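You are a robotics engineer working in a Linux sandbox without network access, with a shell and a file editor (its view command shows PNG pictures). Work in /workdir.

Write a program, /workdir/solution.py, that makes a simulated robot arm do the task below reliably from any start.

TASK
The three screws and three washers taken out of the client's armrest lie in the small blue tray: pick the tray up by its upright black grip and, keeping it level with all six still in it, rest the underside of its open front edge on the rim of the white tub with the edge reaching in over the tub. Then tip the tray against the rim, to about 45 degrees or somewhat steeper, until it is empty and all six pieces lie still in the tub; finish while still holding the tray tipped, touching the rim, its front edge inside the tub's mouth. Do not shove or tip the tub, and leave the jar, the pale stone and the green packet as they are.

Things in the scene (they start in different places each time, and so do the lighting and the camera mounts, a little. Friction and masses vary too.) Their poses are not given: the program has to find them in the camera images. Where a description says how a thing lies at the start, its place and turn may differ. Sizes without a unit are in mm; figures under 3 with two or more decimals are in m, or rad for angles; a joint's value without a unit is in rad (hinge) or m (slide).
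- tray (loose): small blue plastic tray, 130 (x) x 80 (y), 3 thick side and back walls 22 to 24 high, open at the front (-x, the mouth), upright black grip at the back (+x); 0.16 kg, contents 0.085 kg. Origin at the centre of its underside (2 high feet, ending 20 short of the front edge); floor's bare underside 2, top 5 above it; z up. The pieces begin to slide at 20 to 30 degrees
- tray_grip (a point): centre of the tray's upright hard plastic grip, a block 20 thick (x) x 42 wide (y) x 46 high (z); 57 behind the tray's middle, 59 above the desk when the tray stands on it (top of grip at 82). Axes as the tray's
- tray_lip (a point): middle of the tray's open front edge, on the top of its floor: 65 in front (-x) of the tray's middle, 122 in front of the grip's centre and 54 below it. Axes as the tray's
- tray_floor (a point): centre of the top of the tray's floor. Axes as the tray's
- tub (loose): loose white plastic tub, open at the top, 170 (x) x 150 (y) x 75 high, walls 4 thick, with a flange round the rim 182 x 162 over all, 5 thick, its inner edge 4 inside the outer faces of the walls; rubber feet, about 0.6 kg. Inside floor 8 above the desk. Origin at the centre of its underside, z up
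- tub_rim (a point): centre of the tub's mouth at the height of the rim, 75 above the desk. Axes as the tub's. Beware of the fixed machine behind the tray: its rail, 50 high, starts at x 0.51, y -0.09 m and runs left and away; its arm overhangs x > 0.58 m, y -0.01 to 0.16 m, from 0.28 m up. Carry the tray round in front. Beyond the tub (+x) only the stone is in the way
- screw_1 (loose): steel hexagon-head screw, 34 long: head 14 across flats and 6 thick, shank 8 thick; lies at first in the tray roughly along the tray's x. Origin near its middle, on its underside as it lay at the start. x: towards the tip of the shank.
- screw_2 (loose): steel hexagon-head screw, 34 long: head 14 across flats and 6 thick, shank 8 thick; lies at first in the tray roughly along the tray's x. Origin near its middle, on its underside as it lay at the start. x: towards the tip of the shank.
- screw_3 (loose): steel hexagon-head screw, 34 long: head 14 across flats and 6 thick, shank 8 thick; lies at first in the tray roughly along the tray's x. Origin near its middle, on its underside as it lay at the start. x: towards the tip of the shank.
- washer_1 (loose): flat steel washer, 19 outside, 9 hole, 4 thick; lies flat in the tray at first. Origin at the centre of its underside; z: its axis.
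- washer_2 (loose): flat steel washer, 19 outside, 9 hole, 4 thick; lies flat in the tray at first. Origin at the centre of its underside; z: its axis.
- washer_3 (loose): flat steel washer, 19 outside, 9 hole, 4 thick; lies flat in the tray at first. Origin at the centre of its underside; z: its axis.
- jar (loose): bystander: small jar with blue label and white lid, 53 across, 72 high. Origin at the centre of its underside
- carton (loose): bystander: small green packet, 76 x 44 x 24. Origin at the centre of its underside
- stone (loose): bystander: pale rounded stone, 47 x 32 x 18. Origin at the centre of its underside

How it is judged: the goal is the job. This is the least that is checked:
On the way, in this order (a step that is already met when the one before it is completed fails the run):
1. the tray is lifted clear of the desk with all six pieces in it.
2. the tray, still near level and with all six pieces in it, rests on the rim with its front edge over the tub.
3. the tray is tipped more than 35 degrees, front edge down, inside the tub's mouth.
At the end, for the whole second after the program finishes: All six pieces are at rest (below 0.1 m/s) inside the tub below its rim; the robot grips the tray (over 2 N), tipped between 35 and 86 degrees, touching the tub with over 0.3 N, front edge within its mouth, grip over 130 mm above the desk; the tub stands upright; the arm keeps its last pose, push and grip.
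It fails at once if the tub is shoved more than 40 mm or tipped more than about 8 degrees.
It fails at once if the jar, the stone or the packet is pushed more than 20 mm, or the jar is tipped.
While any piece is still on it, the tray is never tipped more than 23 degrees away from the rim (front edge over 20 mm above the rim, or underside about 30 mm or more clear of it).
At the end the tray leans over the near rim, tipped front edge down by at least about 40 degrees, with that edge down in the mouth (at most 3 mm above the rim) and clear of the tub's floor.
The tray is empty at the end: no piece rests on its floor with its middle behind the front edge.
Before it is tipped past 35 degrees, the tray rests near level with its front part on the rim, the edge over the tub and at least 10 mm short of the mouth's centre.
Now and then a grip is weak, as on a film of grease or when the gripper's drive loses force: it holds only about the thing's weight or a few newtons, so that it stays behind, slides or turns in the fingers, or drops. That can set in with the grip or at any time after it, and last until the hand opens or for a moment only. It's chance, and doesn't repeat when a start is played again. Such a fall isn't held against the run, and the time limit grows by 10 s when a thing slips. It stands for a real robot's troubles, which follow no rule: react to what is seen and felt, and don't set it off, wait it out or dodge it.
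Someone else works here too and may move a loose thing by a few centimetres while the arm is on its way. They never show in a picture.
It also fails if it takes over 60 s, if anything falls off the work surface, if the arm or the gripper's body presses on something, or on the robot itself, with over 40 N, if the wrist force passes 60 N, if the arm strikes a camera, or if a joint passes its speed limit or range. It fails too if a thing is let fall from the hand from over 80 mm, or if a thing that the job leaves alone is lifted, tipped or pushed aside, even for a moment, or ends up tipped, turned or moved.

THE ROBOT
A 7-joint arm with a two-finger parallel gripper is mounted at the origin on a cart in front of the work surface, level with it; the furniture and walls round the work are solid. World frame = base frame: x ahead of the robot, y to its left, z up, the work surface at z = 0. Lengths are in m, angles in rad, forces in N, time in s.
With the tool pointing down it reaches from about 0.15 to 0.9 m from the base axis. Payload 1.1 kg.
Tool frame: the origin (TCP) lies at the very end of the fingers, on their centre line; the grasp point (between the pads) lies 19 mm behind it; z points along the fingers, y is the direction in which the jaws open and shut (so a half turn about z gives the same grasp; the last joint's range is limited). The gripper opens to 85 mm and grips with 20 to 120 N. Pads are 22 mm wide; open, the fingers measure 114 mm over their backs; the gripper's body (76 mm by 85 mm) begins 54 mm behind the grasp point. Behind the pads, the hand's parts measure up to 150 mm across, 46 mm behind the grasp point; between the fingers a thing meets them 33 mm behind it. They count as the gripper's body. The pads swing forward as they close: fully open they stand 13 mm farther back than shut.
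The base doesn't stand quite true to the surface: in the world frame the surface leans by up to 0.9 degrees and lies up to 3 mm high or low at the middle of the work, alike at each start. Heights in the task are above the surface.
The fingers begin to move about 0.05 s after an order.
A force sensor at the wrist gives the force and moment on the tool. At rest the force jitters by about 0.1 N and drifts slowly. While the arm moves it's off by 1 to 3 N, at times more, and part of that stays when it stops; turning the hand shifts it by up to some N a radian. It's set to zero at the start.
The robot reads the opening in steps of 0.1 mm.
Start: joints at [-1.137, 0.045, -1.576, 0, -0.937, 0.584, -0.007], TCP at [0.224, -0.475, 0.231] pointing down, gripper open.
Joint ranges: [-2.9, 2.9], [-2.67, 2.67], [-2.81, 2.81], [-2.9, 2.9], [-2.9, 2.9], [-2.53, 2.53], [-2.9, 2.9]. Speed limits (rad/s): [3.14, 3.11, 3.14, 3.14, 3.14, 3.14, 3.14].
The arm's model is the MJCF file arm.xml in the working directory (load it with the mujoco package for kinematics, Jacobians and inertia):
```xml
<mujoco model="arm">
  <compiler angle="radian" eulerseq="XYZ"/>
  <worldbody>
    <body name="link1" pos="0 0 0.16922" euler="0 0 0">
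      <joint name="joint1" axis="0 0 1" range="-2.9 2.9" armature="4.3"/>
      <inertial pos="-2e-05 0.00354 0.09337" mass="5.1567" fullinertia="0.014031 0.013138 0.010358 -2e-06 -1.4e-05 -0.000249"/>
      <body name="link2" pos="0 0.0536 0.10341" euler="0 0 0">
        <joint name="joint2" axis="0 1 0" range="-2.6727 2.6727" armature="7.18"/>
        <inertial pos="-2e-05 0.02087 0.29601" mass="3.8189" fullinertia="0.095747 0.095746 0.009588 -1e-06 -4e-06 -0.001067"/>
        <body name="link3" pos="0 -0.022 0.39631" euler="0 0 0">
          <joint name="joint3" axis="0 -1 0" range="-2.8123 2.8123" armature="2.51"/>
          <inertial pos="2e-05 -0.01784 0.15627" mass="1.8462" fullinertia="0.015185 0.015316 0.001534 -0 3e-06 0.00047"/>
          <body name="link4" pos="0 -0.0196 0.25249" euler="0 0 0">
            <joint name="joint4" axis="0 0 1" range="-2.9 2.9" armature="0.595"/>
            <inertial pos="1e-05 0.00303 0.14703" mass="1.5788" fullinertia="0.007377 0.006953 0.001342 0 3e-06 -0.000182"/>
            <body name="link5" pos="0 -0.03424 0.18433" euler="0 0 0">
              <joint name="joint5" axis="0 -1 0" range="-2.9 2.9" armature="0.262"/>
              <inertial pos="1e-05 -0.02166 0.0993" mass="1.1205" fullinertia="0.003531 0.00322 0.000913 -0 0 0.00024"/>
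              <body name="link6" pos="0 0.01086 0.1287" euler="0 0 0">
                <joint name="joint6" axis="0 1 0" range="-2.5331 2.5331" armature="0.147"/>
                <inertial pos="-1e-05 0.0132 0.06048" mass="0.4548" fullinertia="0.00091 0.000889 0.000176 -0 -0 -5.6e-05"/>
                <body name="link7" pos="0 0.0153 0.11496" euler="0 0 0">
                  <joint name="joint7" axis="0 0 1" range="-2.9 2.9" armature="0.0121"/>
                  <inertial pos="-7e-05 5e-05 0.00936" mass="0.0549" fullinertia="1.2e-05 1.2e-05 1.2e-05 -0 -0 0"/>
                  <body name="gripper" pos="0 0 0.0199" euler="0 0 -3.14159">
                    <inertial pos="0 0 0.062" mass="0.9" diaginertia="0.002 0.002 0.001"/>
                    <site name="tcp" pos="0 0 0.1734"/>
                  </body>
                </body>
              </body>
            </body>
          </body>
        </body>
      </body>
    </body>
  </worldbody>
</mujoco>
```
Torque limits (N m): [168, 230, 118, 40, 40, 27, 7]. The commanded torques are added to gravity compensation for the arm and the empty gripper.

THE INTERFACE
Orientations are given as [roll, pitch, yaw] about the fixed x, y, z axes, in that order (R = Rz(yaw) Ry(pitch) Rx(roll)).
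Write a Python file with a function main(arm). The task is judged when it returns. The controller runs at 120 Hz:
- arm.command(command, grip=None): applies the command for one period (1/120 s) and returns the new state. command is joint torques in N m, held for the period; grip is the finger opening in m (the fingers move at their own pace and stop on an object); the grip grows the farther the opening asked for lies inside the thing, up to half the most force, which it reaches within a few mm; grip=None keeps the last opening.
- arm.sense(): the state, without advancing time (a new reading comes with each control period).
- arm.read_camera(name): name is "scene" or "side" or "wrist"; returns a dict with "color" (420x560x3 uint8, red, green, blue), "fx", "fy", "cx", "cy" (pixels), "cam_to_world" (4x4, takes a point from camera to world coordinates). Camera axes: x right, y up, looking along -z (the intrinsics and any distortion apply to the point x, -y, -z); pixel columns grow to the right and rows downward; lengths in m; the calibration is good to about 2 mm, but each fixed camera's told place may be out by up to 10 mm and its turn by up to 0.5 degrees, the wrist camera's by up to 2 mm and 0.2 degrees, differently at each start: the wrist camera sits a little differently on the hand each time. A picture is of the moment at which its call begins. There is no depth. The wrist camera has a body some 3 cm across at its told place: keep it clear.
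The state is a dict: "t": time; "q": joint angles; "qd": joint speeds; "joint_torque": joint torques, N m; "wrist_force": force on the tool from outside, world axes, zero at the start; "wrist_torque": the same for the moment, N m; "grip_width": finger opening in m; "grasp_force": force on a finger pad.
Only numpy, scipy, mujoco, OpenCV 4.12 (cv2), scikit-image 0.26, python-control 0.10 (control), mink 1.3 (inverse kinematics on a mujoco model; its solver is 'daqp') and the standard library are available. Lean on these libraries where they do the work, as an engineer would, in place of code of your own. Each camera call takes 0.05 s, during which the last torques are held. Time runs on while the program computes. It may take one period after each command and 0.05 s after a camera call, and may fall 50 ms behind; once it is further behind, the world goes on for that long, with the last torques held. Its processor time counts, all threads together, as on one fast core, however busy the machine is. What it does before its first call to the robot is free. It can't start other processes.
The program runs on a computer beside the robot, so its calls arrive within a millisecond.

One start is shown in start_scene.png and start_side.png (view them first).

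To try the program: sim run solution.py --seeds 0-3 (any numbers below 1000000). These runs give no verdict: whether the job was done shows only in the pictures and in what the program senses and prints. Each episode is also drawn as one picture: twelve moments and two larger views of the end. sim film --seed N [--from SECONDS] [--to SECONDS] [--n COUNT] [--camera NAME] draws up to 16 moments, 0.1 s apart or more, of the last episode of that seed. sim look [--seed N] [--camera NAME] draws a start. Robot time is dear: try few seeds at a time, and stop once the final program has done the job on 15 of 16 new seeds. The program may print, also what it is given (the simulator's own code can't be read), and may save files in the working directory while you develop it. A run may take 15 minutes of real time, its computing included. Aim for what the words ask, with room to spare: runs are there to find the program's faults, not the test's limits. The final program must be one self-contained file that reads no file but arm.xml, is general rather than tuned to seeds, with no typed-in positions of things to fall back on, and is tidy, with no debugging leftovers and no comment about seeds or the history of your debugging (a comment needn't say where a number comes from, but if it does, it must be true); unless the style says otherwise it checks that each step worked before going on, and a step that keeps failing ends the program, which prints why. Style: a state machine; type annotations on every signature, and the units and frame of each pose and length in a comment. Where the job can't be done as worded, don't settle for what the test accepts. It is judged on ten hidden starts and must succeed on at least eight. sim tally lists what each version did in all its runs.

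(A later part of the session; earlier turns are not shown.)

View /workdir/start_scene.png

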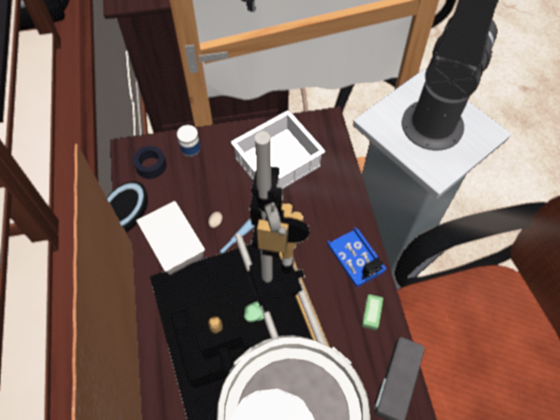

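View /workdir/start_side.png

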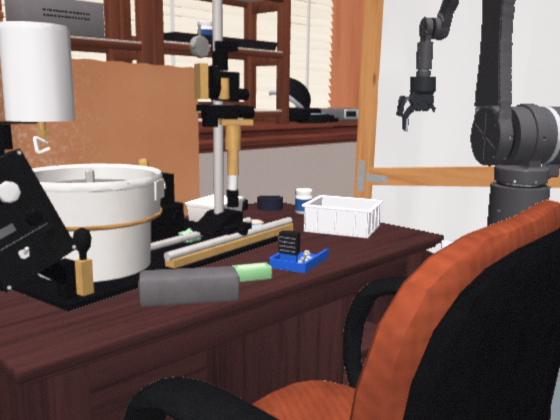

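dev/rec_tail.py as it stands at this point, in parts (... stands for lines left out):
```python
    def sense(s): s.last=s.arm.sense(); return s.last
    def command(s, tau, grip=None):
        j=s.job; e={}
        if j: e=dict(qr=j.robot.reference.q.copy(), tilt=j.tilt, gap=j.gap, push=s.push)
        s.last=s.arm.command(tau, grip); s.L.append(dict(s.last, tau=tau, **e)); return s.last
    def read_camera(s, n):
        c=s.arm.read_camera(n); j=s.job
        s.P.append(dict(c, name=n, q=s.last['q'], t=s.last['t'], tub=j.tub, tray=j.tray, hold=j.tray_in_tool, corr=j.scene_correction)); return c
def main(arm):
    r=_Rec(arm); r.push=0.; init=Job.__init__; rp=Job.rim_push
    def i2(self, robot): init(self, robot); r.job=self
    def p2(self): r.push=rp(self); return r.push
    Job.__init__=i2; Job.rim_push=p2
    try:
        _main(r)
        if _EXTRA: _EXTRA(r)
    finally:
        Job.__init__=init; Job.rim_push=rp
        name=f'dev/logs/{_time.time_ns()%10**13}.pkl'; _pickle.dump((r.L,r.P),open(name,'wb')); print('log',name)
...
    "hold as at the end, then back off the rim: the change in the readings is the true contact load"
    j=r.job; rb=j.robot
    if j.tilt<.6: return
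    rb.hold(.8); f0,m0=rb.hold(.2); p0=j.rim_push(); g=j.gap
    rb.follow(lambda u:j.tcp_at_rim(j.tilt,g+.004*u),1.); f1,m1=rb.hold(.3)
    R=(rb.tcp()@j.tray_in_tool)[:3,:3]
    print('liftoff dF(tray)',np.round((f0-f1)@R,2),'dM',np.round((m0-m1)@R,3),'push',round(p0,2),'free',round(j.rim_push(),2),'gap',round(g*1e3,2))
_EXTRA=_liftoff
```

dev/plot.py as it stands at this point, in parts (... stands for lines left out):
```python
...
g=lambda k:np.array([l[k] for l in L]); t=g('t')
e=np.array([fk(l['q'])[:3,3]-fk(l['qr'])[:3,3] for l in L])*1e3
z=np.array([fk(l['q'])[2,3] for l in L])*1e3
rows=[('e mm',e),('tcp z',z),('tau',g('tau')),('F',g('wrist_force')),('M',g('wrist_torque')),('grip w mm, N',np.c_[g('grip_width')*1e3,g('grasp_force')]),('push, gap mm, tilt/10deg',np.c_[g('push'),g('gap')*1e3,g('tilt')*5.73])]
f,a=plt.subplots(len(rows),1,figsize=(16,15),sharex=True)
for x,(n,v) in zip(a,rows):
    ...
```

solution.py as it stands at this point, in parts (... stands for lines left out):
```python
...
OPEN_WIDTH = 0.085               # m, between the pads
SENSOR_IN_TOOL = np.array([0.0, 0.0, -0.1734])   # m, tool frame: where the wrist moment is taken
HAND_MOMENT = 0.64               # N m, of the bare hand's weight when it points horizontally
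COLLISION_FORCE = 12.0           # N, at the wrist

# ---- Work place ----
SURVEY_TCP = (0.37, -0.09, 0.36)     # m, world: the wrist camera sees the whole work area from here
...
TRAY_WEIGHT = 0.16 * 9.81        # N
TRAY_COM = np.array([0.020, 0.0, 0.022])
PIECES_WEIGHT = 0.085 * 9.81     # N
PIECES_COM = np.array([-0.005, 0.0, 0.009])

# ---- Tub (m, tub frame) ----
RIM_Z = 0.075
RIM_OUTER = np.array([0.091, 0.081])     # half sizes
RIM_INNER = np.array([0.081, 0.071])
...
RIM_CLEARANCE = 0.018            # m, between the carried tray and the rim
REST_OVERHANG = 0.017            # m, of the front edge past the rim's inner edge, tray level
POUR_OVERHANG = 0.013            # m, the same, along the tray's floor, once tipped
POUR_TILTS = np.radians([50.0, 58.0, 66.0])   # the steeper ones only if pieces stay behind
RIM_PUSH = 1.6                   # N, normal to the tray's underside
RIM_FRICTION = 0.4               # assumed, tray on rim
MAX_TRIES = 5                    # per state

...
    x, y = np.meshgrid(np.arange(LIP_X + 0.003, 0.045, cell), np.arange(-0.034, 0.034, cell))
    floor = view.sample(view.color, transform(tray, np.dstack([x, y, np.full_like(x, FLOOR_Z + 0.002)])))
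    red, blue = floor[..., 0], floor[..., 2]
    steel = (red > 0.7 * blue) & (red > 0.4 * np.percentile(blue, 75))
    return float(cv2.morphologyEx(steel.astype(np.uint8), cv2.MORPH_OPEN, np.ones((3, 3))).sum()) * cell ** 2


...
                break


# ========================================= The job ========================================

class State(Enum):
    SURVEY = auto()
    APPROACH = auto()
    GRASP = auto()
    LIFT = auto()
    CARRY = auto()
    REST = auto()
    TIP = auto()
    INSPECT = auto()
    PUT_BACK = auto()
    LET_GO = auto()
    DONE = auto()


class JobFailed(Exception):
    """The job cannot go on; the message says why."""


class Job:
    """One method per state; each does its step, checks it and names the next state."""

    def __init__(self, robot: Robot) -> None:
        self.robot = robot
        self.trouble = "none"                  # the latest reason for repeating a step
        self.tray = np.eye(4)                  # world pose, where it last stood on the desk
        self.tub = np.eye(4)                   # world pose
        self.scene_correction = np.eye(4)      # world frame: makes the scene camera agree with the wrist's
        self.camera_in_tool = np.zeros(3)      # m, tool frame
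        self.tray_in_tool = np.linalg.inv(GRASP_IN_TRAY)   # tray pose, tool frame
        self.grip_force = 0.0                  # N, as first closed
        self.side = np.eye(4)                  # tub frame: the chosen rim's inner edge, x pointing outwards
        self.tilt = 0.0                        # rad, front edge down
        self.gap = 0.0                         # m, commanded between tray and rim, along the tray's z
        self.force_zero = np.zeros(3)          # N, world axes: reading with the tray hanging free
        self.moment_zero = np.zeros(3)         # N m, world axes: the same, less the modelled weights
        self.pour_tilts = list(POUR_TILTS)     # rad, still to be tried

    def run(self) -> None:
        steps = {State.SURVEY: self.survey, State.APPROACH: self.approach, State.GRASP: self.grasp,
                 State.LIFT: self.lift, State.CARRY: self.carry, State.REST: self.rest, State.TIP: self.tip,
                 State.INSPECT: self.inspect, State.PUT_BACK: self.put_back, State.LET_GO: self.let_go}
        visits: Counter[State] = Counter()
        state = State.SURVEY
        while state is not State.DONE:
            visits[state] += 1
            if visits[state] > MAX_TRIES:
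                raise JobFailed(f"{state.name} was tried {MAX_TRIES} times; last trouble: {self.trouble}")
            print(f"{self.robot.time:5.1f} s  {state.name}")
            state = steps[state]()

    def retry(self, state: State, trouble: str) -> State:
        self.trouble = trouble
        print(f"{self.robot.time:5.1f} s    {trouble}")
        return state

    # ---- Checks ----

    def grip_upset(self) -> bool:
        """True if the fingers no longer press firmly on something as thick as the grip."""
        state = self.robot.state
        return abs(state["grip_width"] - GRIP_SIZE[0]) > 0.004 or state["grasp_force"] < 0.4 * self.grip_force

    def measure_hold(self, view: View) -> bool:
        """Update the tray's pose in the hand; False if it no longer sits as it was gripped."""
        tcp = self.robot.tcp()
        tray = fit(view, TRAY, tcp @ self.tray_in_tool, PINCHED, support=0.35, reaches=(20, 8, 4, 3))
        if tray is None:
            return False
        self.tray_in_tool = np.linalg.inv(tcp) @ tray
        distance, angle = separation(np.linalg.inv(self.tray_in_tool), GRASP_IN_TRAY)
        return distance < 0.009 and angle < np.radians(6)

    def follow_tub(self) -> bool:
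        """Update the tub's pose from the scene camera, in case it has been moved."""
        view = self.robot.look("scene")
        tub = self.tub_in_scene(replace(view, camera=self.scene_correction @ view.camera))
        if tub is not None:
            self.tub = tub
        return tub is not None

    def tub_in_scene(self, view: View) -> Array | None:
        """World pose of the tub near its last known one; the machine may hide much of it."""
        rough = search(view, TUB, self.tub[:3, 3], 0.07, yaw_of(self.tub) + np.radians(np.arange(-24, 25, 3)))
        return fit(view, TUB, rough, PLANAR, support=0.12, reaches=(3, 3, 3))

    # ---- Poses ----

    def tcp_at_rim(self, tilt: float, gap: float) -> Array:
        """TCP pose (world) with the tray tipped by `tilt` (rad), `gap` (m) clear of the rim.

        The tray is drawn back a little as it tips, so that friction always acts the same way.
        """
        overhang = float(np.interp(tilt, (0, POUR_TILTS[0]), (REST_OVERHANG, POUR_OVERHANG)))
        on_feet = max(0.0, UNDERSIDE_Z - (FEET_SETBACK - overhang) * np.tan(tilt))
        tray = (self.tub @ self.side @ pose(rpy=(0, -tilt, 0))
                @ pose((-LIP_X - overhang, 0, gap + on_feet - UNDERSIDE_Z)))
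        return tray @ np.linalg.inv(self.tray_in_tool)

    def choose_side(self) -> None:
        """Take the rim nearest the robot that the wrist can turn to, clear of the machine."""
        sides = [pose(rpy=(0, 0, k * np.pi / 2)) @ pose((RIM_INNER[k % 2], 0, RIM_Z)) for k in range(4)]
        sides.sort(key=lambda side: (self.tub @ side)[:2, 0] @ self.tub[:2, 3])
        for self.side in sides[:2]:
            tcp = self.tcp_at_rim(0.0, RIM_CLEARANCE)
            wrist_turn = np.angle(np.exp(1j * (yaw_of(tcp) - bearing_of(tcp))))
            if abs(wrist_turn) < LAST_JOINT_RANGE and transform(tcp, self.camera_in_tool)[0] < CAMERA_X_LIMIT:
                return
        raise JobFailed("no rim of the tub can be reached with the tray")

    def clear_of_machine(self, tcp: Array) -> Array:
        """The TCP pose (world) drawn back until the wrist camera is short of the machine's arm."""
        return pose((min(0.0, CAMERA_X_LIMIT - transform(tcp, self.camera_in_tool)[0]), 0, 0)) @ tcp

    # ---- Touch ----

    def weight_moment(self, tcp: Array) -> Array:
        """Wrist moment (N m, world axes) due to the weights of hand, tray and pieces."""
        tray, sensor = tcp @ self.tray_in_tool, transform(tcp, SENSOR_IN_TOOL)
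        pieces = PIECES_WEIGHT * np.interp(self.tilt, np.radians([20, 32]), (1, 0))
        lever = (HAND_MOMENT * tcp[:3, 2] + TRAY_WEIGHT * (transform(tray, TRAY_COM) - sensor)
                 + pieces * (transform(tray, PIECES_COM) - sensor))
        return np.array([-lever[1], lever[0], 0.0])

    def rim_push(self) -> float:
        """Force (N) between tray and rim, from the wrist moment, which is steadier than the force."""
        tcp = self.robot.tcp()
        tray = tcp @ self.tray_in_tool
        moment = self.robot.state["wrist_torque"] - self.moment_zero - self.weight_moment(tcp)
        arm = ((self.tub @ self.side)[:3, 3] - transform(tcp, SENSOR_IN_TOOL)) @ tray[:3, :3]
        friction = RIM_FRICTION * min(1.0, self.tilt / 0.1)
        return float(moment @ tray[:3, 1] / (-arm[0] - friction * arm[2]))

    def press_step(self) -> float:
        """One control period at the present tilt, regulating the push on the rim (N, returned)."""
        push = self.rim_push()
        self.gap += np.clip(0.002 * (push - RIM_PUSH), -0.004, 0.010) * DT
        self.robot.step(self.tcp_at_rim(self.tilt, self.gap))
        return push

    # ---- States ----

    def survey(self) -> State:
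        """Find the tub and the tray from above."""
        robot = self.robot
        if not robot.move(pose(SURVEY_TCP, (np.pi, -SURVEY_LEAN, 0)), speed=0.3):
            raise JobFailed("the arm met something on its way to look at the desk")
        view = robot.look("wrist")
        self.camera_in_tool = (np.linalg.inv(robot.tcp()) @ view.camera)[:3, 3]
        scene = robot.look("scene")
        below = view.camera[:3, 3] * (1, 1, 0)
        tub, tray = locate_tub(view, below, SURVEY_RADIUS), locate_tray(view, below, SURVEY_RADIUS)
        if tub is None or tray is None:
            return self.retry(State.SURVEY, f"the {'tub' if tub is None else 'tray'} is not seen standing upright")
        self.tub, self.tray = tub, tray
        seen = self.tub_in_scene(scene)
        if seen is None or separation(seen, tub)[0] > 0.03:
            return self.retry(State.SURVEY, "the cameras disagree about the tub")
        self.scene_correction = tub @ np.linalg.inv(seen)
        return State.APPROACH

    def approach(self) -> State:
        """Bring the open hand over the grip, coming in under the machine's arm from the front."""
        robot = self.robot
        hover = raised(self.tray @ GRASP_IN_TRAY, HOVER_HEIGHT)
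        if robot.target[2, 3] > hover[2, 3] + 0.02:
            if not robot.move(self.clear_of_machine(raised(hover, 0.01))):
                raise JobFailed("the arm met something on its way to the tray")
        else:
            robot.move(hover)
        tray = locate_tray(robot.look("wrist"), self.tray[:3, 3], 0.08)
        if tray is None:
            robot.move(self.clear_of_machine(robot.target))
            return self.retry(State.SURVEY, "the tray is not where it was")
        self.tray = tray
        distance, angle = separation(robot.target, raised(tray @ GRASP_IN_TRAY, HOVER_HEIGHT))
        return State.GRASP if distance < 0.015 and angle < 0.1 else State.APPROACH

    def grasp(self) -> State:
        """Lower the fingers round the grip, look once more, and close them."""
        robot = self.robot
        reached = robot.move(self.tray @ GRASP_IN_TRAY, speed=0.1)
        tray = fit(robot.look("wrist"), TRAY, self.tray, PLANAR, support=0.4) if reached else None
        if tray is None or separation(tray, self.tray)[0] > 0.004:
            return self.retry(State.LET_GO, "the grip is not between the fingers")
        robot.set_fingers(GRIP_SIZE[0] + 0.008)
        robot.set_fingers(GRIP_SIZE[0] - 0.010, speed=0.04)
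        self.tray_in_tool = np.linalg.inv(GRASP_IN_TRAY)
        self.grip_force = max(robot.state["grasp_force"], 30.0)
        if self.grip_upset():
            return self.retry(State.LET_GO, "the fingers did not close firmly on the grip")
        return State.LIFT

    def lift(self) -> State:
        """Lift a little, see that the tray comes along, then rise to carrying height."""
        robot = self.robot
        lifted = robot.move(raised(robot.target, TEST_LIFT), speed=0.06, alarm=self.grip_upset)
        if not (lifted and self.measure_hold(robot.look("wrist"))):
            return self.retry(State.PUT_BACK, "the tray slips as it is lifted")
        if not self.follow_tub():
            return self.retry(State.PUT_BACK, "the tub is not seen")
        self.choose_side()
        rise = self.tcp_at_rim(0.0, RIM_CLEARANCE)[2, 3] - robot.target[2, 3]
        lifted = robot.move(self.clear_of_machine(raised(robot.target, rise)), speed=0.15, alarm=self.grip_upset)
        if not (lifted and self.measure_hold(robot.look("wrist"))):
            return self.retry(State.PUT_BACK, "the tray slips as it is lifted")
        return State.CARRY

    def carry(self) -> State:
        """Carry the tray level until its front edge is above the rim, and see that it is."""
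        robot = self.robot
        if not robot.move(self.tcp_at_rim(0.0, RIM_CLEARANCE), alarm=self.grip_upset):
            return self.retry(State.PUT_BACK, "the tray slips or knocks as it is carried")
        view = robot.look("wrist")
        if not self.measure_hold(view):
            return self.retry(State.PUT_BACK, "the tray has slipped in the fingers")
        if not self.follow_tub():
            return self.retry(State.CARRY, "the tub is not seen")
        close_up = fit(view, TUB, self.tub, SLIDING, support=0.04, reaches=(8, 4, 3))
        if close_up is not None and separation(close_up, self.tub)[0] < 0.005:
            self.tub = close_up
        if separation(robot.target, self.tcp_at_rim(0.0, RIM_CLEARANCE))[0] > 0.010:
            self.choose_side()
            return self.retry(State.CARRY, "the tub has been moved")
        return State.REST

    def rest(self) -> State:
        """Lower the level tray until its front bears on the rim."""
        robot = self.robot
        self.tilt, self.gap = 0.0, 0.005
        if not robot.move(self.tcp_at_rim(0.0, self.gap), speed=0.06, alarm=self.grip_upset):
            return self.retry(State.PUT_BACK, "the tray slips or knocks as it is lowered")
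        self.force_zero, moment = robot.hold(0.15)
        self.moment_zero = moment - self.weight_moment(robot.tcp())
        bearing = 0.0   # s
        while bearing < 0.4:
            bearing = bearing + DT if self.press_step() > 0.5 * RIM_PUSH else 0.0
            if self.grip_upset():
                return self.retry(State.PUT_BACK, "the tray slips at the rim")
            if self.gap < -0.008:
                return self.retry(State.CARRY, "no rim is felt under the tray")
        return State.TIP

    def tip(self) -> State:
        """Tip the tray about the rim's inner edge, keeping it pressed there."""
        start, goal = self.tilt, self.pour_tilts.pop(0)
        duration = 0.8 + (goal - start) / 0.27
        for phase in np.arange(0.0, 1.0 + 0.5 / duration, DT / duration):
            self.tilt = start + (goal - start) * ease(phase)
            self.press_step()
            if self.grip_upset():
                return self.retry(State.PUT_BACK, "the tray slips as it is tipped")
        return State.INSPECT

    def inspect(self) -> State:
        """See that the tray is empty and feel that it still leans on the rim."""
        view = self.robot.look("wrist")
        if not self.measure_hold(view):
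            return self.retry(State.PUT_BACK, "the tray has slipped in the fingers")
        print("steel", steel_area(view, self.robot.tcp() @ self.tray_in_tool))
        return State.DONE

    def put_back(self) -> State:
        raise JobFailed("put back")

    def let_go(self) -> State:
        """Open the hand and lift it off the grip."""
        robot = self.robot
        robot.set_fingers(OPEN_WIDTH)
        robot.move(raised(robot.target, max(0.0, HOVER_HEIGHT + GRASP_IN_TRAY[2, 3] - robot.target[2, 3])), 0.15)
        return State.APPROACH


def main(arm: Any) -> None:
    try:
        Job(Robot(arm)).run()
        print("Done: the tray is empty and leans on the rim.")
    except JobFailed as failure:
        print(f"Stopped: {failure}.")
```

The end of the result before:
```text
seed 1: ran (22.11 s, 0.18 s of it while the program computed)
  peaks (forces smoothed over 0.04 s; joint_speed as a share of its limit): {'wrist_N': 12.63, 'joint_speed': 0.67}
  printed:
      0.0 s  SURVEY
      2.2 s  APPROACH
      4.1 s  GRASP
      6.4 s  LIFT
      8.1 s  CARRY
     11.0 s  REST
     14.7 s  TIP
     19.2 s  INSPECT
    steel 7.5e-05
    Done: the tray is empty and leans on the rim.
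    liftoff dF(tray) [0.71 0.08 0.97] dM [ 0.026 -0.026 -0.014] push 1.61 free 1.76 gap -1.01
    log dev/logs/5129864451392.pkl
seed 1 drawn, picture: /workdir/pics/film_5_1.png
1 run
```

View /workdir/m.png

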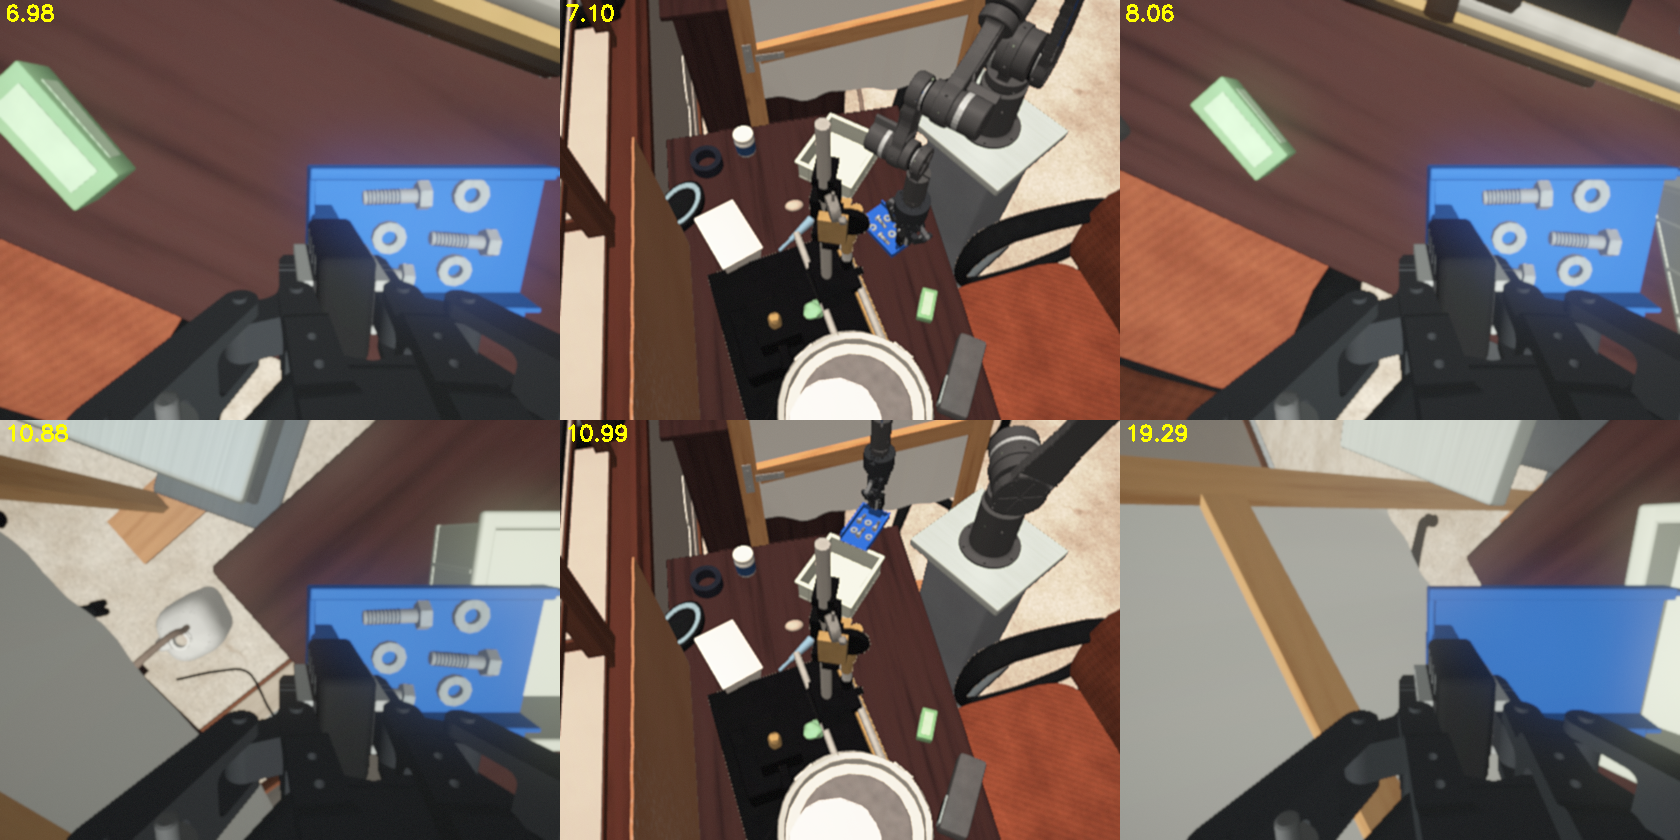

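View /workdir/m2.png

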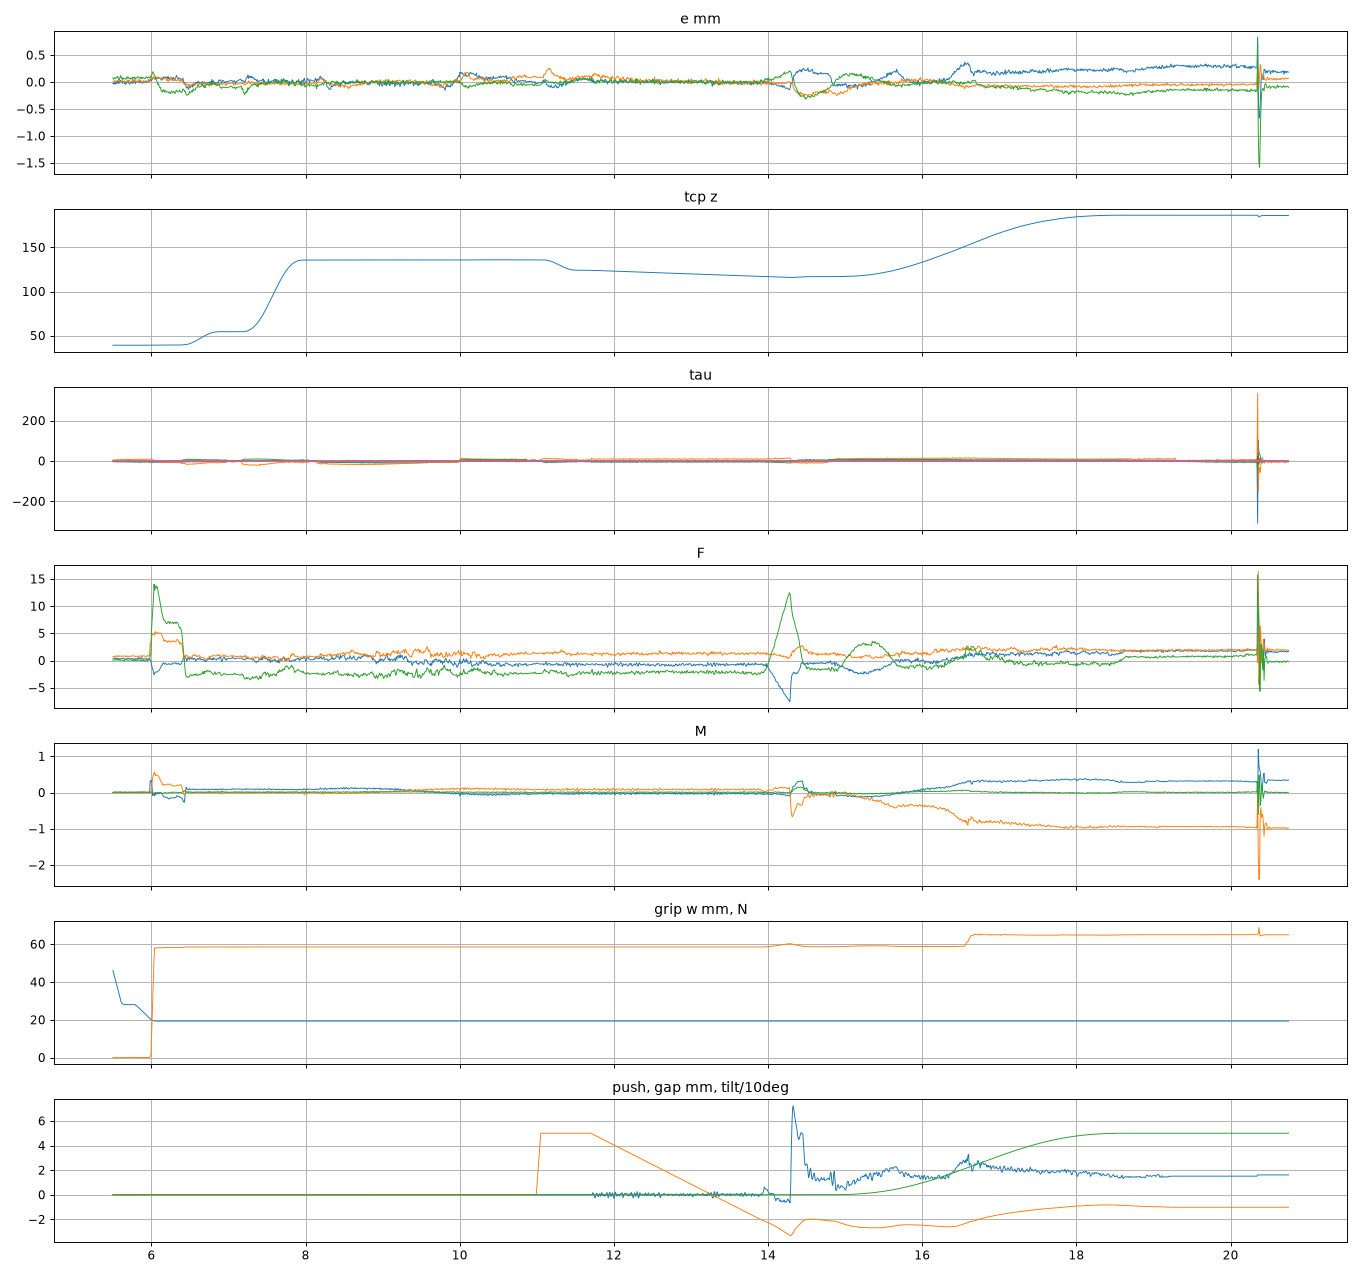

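```bash
cd /workdir; python - <<'E'
s=open('solution.py').read()
a=s.index("# ========================================= The job"); 
s=s[:a]+'''# ========================================= The job ========================================

class RimFeeler:
    """Estimates the push between tray and rim, along the tray's z.

    The wrist force answers truly at once but shifts as the hand turns.  The wrist moment does not
    shift, but gives the push only while the tray slides.  So the force is used, and the moment
    corrects its zero, no faster than turning can have shifted it.
    """

    def __init__(self, robot: Robot, tray_in_tool: Array, contact: Array, tilt: float) -> None:
        """Zero with the tray free at `tilt` (rad).  `contact` (m, world) is on the rim's inner edge."""
        self.robot, self.tray_in_tool, self.contact, self.tilt = robot, tray_in_tool, contact, tilt
        self.shift = 0.0   # N
        force, moment = robot.hold(0.2)
        weight, weight_moment = self.weights(robot.tcp())
        self.force_zero, self.moment_zero = force - weight, moment - weight_moment   # world axes

    def weights(self, tcp: Array) -> tuple[Array, Array]:
        """The part of wrist force and moment (world axes) due to weights, at a TCP pose (world)."""
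        tray, sensor = tcp @ self.tray_in_tool, transform(tcp, SENSOR_IN_TOOL)
        pieces = PIECES_WEIGHT * np.interp(self.tilt, SLIDE_TILTS, (1, 0))
        lever = (HAND_MOMENT * tcp[:3, 2] + TRAY_WEIGHT * (transform(tray, TRAY_COM) - sensor)
                 + pieces * (transform(tray, PIECES_COM) - sensor))
        return np.array([0.0, 0.0, -pieces]), np.array([-lever[1], lever[0], 0.0])

    def push(self, tilt: float) -> float:
        """The push (N) now, with the tray tipped by `tilt` (rad)."""
        most = FORCE_SHIFT * abs(tilt - self.tilt)
        self.tilt = tilt
        state, tcp = self.robot.state, self.robot.tcp()
        axes = (tcp @ self.tray_in_tool)[:3, :3]
        weight, weight_moment = self.weights(tcp)
        by_force = (state["wrist_force"] - self.force_zero - weight) @ axes[:, 2] - self.shift
        lever = (transform(tcp, SENSOR_IN_TOOL) - self.contact) @ axes
        by_moment = ((state["wrist_torque"] - self.moment_zero - weight_moment) @ axes[:, 1]
                     / (lever[0] + RIM_FRICTION * lever[2]))
        self.shift += most * np.clip(by_force - by_moment, -1.0, 1.0)
        return float(by_force)


class State(Enum):
    SURVEY = auto()
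    APPROACH = auto()
    GRASP = auto()
    LIFT = auto()
    CARRY = auto()
    REST = auto()
    TIP = auto()
    INSPECT = auto()
    LEAN = auto()
    PUT_BACK = auto()
    LET_GO = auto()
    DONE = auto()


class JobFailed(Exception):
    """The job cannot go on; the message says why."""


class Job:
    """One method per state; each does its step, checks it and names the next state."""

    def __init__(self, robot: Robot) -> None:
        self.robot = robot
        self.trouble = "none"                  # the latest reason for repeating a step
        self.tray = np.eye(4)                  # world pose, where it last stood on the desk
        self.tub = np.eye(4)                   # world pose
        self.scene_correction = np.eye(4)      # world frame: makes the scene camera agree with the wrist's
        self.camera_in_tool = np.zeros(3)      # m, tool frame
        self.tray_in_tool = np.linalg.inv(GRASP_IN_TRAY)   # tray pose, tool frame
        self.side = np.eye(4)                  # tub frame: the chosen rim's inner edge, x pointing outwards
        self.tilt = 0.0                        # rad, front edge down
        self.gap = 0.0                         # m, commanded between tray and rim, along the tray's z
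        self.feeler: RimFeeler | None = None   # set while the tray is at the rim

    def run(self) -> None:
        steps = {State.SURVEY: self.survey, State.APPROACH: self.approach, State.GRASP: self.grasp,
                 State.LIFT: self.lift, State.CARRY: self.carry, State.REST: self.rest, State.TIP: self.tip,
                 State.INSPECT: self.inspect, State.LEAN: self.lean, State.PUT_BACK: self.put_back,
                 State.LET_GO: self.let_go}
        visits: Counter[State] = Counter()
        state = State.SURVEY
        while state is not State.DONE:
            visits[state] += 1
            if visits[state] > MAX_TRIES:
                raise JobFailed(f"{state.name} was tried {MAX_TRIES} times; last trouble: {self.trouble}")
            print(f"{self.robot.time:5.1f} s  {state.name}")
            state = steps[state]()

    def retry(self, state: State, trouble: str) -> State:
        self.trouble = trouble
        print(f"{self.robot.time:5.1f} s    {trouble}")
        return state

    # ---- Checks ----

    def hand_empty(self) -> bool:
        return self.robot.state["grip_width"] < GRIP_SIZE[0] - 0.005

    def grip_upset(self) -> bool:
        """True if the fingers no longer press firmly on something as thick as the grip."""
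        state = self.robot.state
        return abs(state["grip_width"] - GRIP_SIZE[0]) > 0.003 or state["grasp_force"] < FIRM_GRIP

    def seen_in_hand(self, view: View) -> Array | None:
        """The tray's pose in the tool frame, or None if it no longer sits as it was gripped."""
        tcp = self.robot.tcp()
        tray = fit(view, TRAY, tcp @ self.tray_in_tool, PINCHED, support=0.35, reaches=(20, 8, 4, 3))
        if tray is None:
            return None
        distance, angle = separation(tray @ GRASP_IN_TRAY, tcp)
        return np.linalg.inv(tcp) @ tray if distance < 0.007 and angle < np.radians(5) else None

    def update_hold(self, view: View) -> bool:
        """Take over the tray's pose in the hand; False if it has slipped."""
        seen = self.seen_in_hand(view)
        if seen is not None:
            self.tray_in_tool = seen
        return seen is not None

    def follow_tub(self) -> bool:
        """Update the tub's pose from the scene camera, in case it has been moved."""
        view = self.robot.look("scene")
        tub = self.tub_in_scene(replace(view, camera=self.scene_correction @ view.camera))
        if tub is not None:
            self.tub = tub
        return tub is not None

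    def tub_in_scene(self, view: View) -> Array | None:
        """World pose of the tub near its last known one; the machine may hide much of it."""
        rough = search(view, TUB, self.tub[:3, 3], 0.07, yaw_of(self.tub) + np.radians(np.arange(-24, 25, 3)))
        return fit(view, TUB, rough, PLANAR, support=0.12, reaches=(3, 3, 3))

    # ---- Poses ----

    def tcp_at_rim(self, tilt: float, gap: float) -> Array:
        """TCP pose (world) with the tray tipped by `tilt` (rad), `gap` (m) clear of the rim.

        The tray is drawn back a little as it tips, so that friction always acts the same way.
        """
        overhang = float(np.interp(tilt, (0, POUR_TILT), (REST_OVERHANG, POUR_OVERHANG)))
        on_feet = max(0.0, UNDERSIDE_Z - (FEET_SETBACK - overhang) * np.tan(tilt))
        tray = (self.tub @ self.side @ pose(rpy=(0, -tilt, 0))
                @ pose((-LIP_X - overhang, 0, gap + on_feet - UNDERSIDE_Z)))
        return tray @ np.linalg.inv(self.tray_in_tool)

    def choose_side(self) -> None:
        """Take a rim on the robot's side of the tub that the wrist can turn to, clear of the machine."""
        towards = self.tray[:2, 3] / 3 - self.tub[:2, 3]   # m, world: to a point between base and tray
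        sides = [pose(rpy=(0, 0, k * np.pi / 2)) @ pose((RIM_INNER[k % 2], 0, RIM_Z)) for k in range(4)]
        sides.sort(key=lambda side: -(self.tub @ side)[:2, 0] @ towards)
        for self.side in sides[:2]:
            tcp = self.tcp_at_rim(0.0, RIM_CLEARANCE)
            wrist_turn = np.angle(np.exp(1j * (yaw_of(tcp) - bearing_of(tcp))))
            if abs(wrist_turn) < LAST_JOINT_RANGE and transform(tcp, self.camera_in_tool)[0] < CAMERA_X_LIMIT:
                return
        raise JobFailed("no rim of the tub can be reached with the tray")

    def clear_of_machine(self, tcp: Array) -> Array:
        """The TCP pose (world) drawn back until the wrist camera is short of the machine's arm."""
        return pose((min(0.0, CAMERA_X_LIMIT - transform(tcp, self.camera_in_tool)[0]), 0, 0)) @ tcp

    # ---- Touch ----

    def press_step(self) -> float:
        """One control period at the present tilt, regulating the push on the rim (N, returned)."""
        push = self.feeler.push(self.tilt)
        self.gap += np.clip(PUSH_GAIN * (push - RIM_PUSH), -0.004, 0.008) * DT
        self.robot.step(self.tcp_at_rim(self.tilt, self.gap))
        return push

    def feel_for_rim(self, depth: float) -> bool:
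        """From just clear of the rim, close in by at most `depth` (m) until the tray bears steadily."""
        self.feeler = RimFeeler(self.robot, self.tray_in_tool, (self.tub @ self.side)[:3, 3], self.tilt)
        lowest, deadline = self.gap - depth, self.robot.time + 6.0
        bearing = 0.0   # s
        while self.gap > lowest and self.robot.time < deadline and not self.grip_upset():
            bearing = bearing + DT if self.press_step() > 0.5 * RIM_PUSH else 0.0
            if bearing > 0.45:
                return True
        return False

    # ---- States ----

    def survey(self) -> State:
        """Find the tub and the tray from above."""
        robot = self.robot
        if not robot.move(pose(SURVEY_TCP, (np.pi, -SURVEY_LEAN, 0)), speed=0.3):
            raise JobFailed("the arm met something on its way to look at the desk")
        view = robot.look("wrist")
        self.camera_in_tool = (np.linalg.inv(robot.tcp()) @ view.camera)[:3, 3]
        scene = robot.look("scene")
        below = view.camera[:3, 3] * (1, 1, 0)
        tub, tray = locate_tub(view, below, SURVEY_RADIUS), locate_tray(view, below, SURVEY_RADIUS)
        if tub is None or tray is None:
            return self.retry(State.SURVEY, f"the {'tub' if tub is None else 'tray'} is not seen standing upright")
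        self.tub, self.tray = tub, tray
        seen = self.tub_in_scene(scene)
        if seen is None or separation(seen, tub)[0] > 0.03:
            return self.retry(State.SURVEY, "the cameras disagree about the tub")
        self.scene_correction = tub @ np.linalg.inv(seen)
        return State.APPROACH

    def approach(self) -> State:
        """Bring the open hand over the grip, coming in under the machine's arm from the front."""
        robot = self.robot
        hover = raised(self.tray @ GRASP_IN_TRAY, HOVER_HEIGHT)
        if robot.target[2, 3] > hover[2, 3] + 0.02:
            if not robot.move(self.clear_of_machine(raised(hover, 0.01))):
                raise JobFailed("the arm met something on its way to the tray")
        else:
            robot.move(hover)
        tray = locate_tray(robot.look("wrist"), self.tray[:3, 3], 0.08)
        if tray is None:
            robot.move(self.clear_of_machine(robot.target))
            return self.retry(State.SURVEY, "the tray is not where it was")
        self.tray = tray
        distance, angle = separation(robot.target, raised(tray @ GRASP_IN_TRAY, HOVER_HEIGHT))
        return State.GRASP if distance < 0.015 and angle < 0.1 else State.APPROACH

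    def grasp(self) -> State:
        """Lower the fingers round the grip, look once more, and close them."""
        robot = self.robot
        reached = robot.move(self.tray @ GRASP_IN_TRAY, speed=0.1)
        tray = fit(robot.look("wrist"), TRAY, self.tray, PLANAR, support=0.4) if reached else None
        if tray is None or separation(tray, self.tray)[0] > 0.004:
            return self.retry(State.LET_GO, "the grip is not between the fingers")
        robot.set_fingers(GRIP_SIZE[0] + 0.008)
        robot.set_fingers(GRIP_SIZE[0] - 0.010, speed=0.04)
        self.tray_in_tool = np.linalg.inv(GRASP_IN_TRAY)
        if self.grip_upset():
            return self.retry(State.LET_GO, "the fingers did not close firmly on the grip")
        return State.LIFT

    def lift(self) -> State:
        """Lift a little, see that the tray comes along, then rise to carrying height."""
        robot = self.robot
        lifted = robot.move(raised(robot.target, TEST_LIFT), speed=0.06, alarm=self.grip_upset)
        if not (lifted and self.update_hold(robot.look("wrist"))):
            return self.retry(State.PUT_BACK, "the tray slips as it is lifted")
        if not self.follow_tub():
            return self.retry(State.PUT_BACK, "the tub is not seen")
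        self.choose_side()
        rise = self.tcp_at_rim(0.0, RIM_CLEARANCE)[2, 3] - robot.target[2, 3]
        lifted = robot.move(self.clear_of_machine(raised(robot.target, rise)), speed=0.15, alarm=self.grip_upset)
        if not (lifted and self.update_hold(robot.look("wrist"))):
            return self.retry(State.PUT_BACK, "the tray slips as it is lifted")
        return State.CARRY

    def carry(self) -> State:
        """Carry the tray level until its front edge is above the rim, and see that it is."""
        robot = self.robot
        self.feeler = None
        if not robot.move(self.tcp_at_rim(0.0, RIM_CLEARANCE), alarm=self.grip_upset):
            return self.retry(State.PUT_BACK, "the tray slips or knocks as it is carried")
        view = robot.look("wrist")
        if not self.update_hold(view):
            return self.retry(State.PUT_BACK, "the tray has slipped in the fingers")
        if not self.follow_tub():
            return self.retry(State.CARRY, "the tub is not seen")
        close_up = fit(view, TUB, self.tub, SLIDING, support=0.04)
        if close_up is not None and separation(close_up, self.tub)[0] < 0.005:
            self.tub = close_up
        if separation(robot.target, self.tcp_at_rim(0.0, RIM_CLEARANCE))[0] > 0.010:
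            self.choose_side()
            return self.retry(State.CARRY, "the tub has been moved")
        return State.REST

    def rest(self) -> State:
        """Lower the level tray until its front bears on the rim."""
        self.gap = 0.005
        if not self.robot.move(self.tcp_at_rim(0.0, self.gap), speed=0.06, alarm=self.grip_upset):
            return self.retry(State.PUT_BACK, "the tray slips or knocks as it is lowered")
        if not self.feel_for_rim(0.014):
            return self.retry(State.PUT_BACK if self.grip_upset() else State.CARRY, "the rim is not felt")
        self.tub, self.gap = raised(self.tub, self.gap), 0.0   # touch knows the rim's height best
        return State.TIP

    def tip(self) -> State:
        """Tip the tray about the rim's inner edge, keeping it pressed there."""
        start, goal = self.tilt, max(POUR_TILT, self.tilt + EXTRA_TILT)
        duration = 0.8 + (goal - start) / 0.27
        for phase in np.arange(0.0, 1.0 + 0.4 / duration, DT / duration):
            self.tilt = start + (goal - start) * ease(phase)
            self.press_step()
            if self.grip_upset() or abs(self.gap) > 0.007:
                return self.retry(State.PUT_BACK, "the tray slips or loses the rim as it is tipped")
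        return State.INSPECT

    def inspect(self) -> State:
        """See that the tray is empty; if it is not, tip it further."""
        view = self.robot.look("wrist")
        seen = self.seen_in_hand(view)
        if seen is None:
            return self.retry(State.PUT_BACK, "the tray has slipped in the fingers")
        if steel_area(view, self.robot.tcp() @ seen) < SMALLEST_PIECE:
            return State.LEAN
        if self.tilt + EXTRA_TILT > STEEPEST_TILT:
            raise JobFailed("pieces stay in the tray however steeply it is tipped")
        return self.retry(State.TIP, "pieces are left in the tray")

    def lean(self) -> State:
        """Ease off the rim to zero the force sensor, then lean on it again with a known push."""
        start, self.gap = self.gap, self.gap + 0.001
        self.robot.follow(lambda progress: self.tcp_at_rim(self.tilt, start + progress * 0.001), 0.4)
        if not self.feel_for_rim(0.005):
            return self.retry(State.PUT_BACK, "the tipped tray does not bear on the rim")
        self.robot.relax()
        return State.DONE

    def put_back(self) -> State:
        """Set the tray down where it stood, so that it can be gripped afresh."""
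        robot = self.robot
        tilt, gap, at_rim = self.tilt, self.gap, self.feeler is not None
        self.tilt, self.feeler = 0.0, None
        if at_rim and not self.hand_empty():
            robot.follow(lambda progress: self.tcp_at_rim(tilt * (1 - progress), gap + 0.004 * progress),
                         0.3 + tilt / 0.6, self.hand_empty)
            robot.move(raised(robot.target, RIM_CLEARANCE), alarm=self.hand_empty)
        home = self.tray @ GRASP_IN_TRAY
        height = robot.target[2, 3] - home[2, 3]
        if height > 2 * TEST_LIFT and not self.hand_empty():
            robot.move(self.clear_of_machine(raised(home, height)), alarm=self.hand_empty)
        if not self.hand_empty():
            robot.move(raised(home, TEST_LIFT), speed=0.1, alarm=self.hand_empty)
            robot.move(home, speed=0.03)
        return State.LET_GO

    def let_go(self) -> State:
        """Open the hand and lift it clear of the grip."""
        robot = self.robot
        robot.set_fingers(OPEN_WIDTH)
        hover = raised(self.tray @ GRASP_IN_TRAY, HOVER_HEIGHT)
        if np.linalg.norm(robot.target[:2, 3] - hover[:2, 3]) < 0.02:
            robot.move(hover, speed=0.15)
            return State.APPROACH
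        robot.move(self.clear_of_machine(raised(robot.target, HOVER_HEIGHT)), speed=0.15)
        return State.SURVEY


def main(arm: Any) -> None:
    try:
        Job(Robot(arm)).run()
        print("Done: the tray is empty and leans on the rim.")
    except JobFailed as failure:
        print(f"Stopped: {failure}.")
'''
s=s.replace("""POUR_TILTS = np.radians([50.0, 58.0, 66.0])   # the steeper ones only if pieces stay behind
RIM_PUSH = 1.6                   # N, normal to the tray's underside
""","""POUR_TILT = np.radians(50.0)
EXTRA_TILT = np.radians(8.0)     # added while pieces stay behind
STEEPEST_TILT = np.radians(67.0)
RIM_PUSH = 2.0                   # N, normal to the tray's underside
PUSH_GAIN = 0.0015               # m/s of retreat per N of excess push
""")
s=s.replace("""COLLISION_FORCE = 12.0           # N, at the wrist
""","""FORCE_SHIFT = 4.0                # N/rad, the most the force reading shifts as the hand turns
COLLISION_FORCE = 12.0           # N, at the wrist
FIRM_GRIP = 25.0                 # N, least force on a pad
""")
s=s.replace("""PIECES_COM = np.array([-0.005, 0.0, 0.009])
""","""PIECES_COM = np.array([-0.005, 0.0, 0.009])
SLIDE_TILTS = np.radians([22.0, 34.0])   # the pieces leave the tray between these
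SMALLEST_PIECE = 80e-6           # m^2 of steel seen: about a third of a washer
""")
s=s.replace("""    steel = (red > 0.7 * blue) & (red > 0.4 * np.percentile(blue, 75))
""","""    behind_pad = (x > 0.015) & (y > 0.0)   # the front finger's pad is grey too
    steel = (red > 0.7 * blue) & (red > 0.4 * np.percentile(blue, 75)) & ~behind_pad
""")
open('solution.py','w').write(s)
t=open('dev/rec_tail.py').read()
t=t.replace("rp=Job.rim_push","rp=RimFeeler.push").replace("def p2(self): r.push=rp(self); return r.push","def p2(self,t): r.push=rp(self,t); r.shift=self.shift; return r.push").replace("Job.rim_push=","RimFeeler.push=").replace("push=s.push)","push=s.push, shift=s.shift)").replace("r.push=0.;","r.push=r.shift=0.;")
t=t.replace("j.rim_push()","j.feeler.push(j.tilt)")
open('dev/rec_tail.py','w').write(t)
p=open('dev/plot.py').read().replace("g('tilt')*5.73]","g('tilt')*5.73,g('shift')]"); open('dev/plot.py','w').write(p)
E
cat solution.py dev/rec_tail.py > dev/rec.py; sim run dev/rec.py --seeds 2-5 | tee dev/out1.txt; python dev/plot.py last 9 99
```

View /workdir/m2.png

```text
seed 2: ran (23.88 s, 0.2 s of it while the program computed)
  peaks (forces smoothed over 0.04 s; joint_speed as a share of its limit): {'wrist_N': 12.97, 'joint_speed': 0.65}
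  printed:
      0.0 s  SURVEY
      2.2 s  APPROACH
      4.0 s  GRASP
      6.3 s  LIFT
      8.1 s  CARRY
     10.6 s  REST
     14.4 s  TIP
     18.8 s  INSPECT
     18.9 s  LEAN
    Done: the tray is empty and leans on the rim.
    liftoff dF(tray) [ 0.4  -0.36  2.13] dM [-0.005  0.159  0.019] push 2.1 free 0.24 gap -0.11
    log dev/logs/5277062566856.pkl
seed 3: ran (23.88 s, 0.19 s of it while the program computed)
  peaks (forces smoothed over 0.04 s; joint_speed as a share of its limit): {'wrist_N': 15.19, 'joint_speed': 0.51}
  printed:
      0.0 s  SURVEY
      2.2 s  APPROACH
      4.4 s  APPROACH
      4.9 s  GRASP
      7.1 s  LIFT
      8.9 s  CARRY
     10.5 s  REST
     14.3 s  TIP
     18.8 s  INSPECT
     18.9 s  LEAN
    Done: the tray is empty and leans on the rim.
    liftoff dF(tray) [0.12 0.27 1.75] dM [ 0.046  0.157 -0.031] push 1.77 free -0.11 gap 0.7
    log dev/logs/5277892258879.pkl
seed 4: ran (24.39 s, 0.19 s of it while the program computed)
  peaks (forces smoothed over 0.04 s; joint_speed as a share of its limit): {'wrist_N': 12.16, 'joint_speed': 0.66}
  printed:
      0.0 s  SURVEY
      2.2 s  APPROACH
      4.4 s  GRASP
      6.7 s  LIFT
      8.4 s  CARRY
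     10.9 s  REST
     14.9 s  TIP
     19.4 s  INSPECT
     19.5 s  LEAN
    Done: the tray is empty and leans on the rim.
    liftoff dF(tray) [ 0.28 -0.23  2.23] dM [-0.084  0.197  0.021] push 2.19 free 0.05 gap -0.51
    log dev/logs/5279261397259.pkl
seed 5: stopped at 70.00 s: out of time (70.0 s, 0.13 s of it while the program computed)
  peaks (forces smoothed over 0.04 s; joint_speed as a share of its limit): {'wrist_N': 14.19, 'joint_speed': 0.65}
  printed:
      0.0 s  SURVEY
      2.2 s  APPROACH
      4.4 s  GRASP
      6.7 s    the fingers did not close firmly on the grip
      6.7 s  LET_GO
      8.1 s  APPROACH
      8.5 s  GRASP
     10.7 s  LIFT
     12.5 s  CARRY
     15.0 s  REST
     20.5 s  TIP
     22.6 s    the tray slips or loses the rim as it is tipped
     22.6 s  PUT_BACK
     27.8 s  LET_GO
     29.1 s  APPROACH
     29.6 s  GRASP
     31.8 s  LIFT
     33.5 s  CARRY
     36.1 s  REST
     38.8 s  TIP
     40.8 s    the tray slips or loses the rim as it is tipped
     40.8 s  PUT_BACK
     46.1 s  LET_GO
     47.4 s  APPROACH
     47.9 s  GRASP
     50.1 s  LIFT
     51.8 s  CARRY
     53.7 s    the tray slips or knocks as it is carried
     53.7 s  PUT_BACK
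     57.5 s  LET_GO
     58.8 s  APPROACH
     59.3 s  GRASP
     61.5 s  LIFT
     63.2 s  CARRY
     65.8 s  REST
     68.6 s  TIP
    log dev/logs/5343841664180.pkl
seed 2 drawn, picture: /workdir/pics/film_9_2.png
seed 3 drawn, picture: /workdir/pics/film_9_3.png
seed 4 drawn, picture: /workdir/pics/film_9_4.png
seed 5 drawn, picture: /workdir/pics/film_9_5.png
4 run
```

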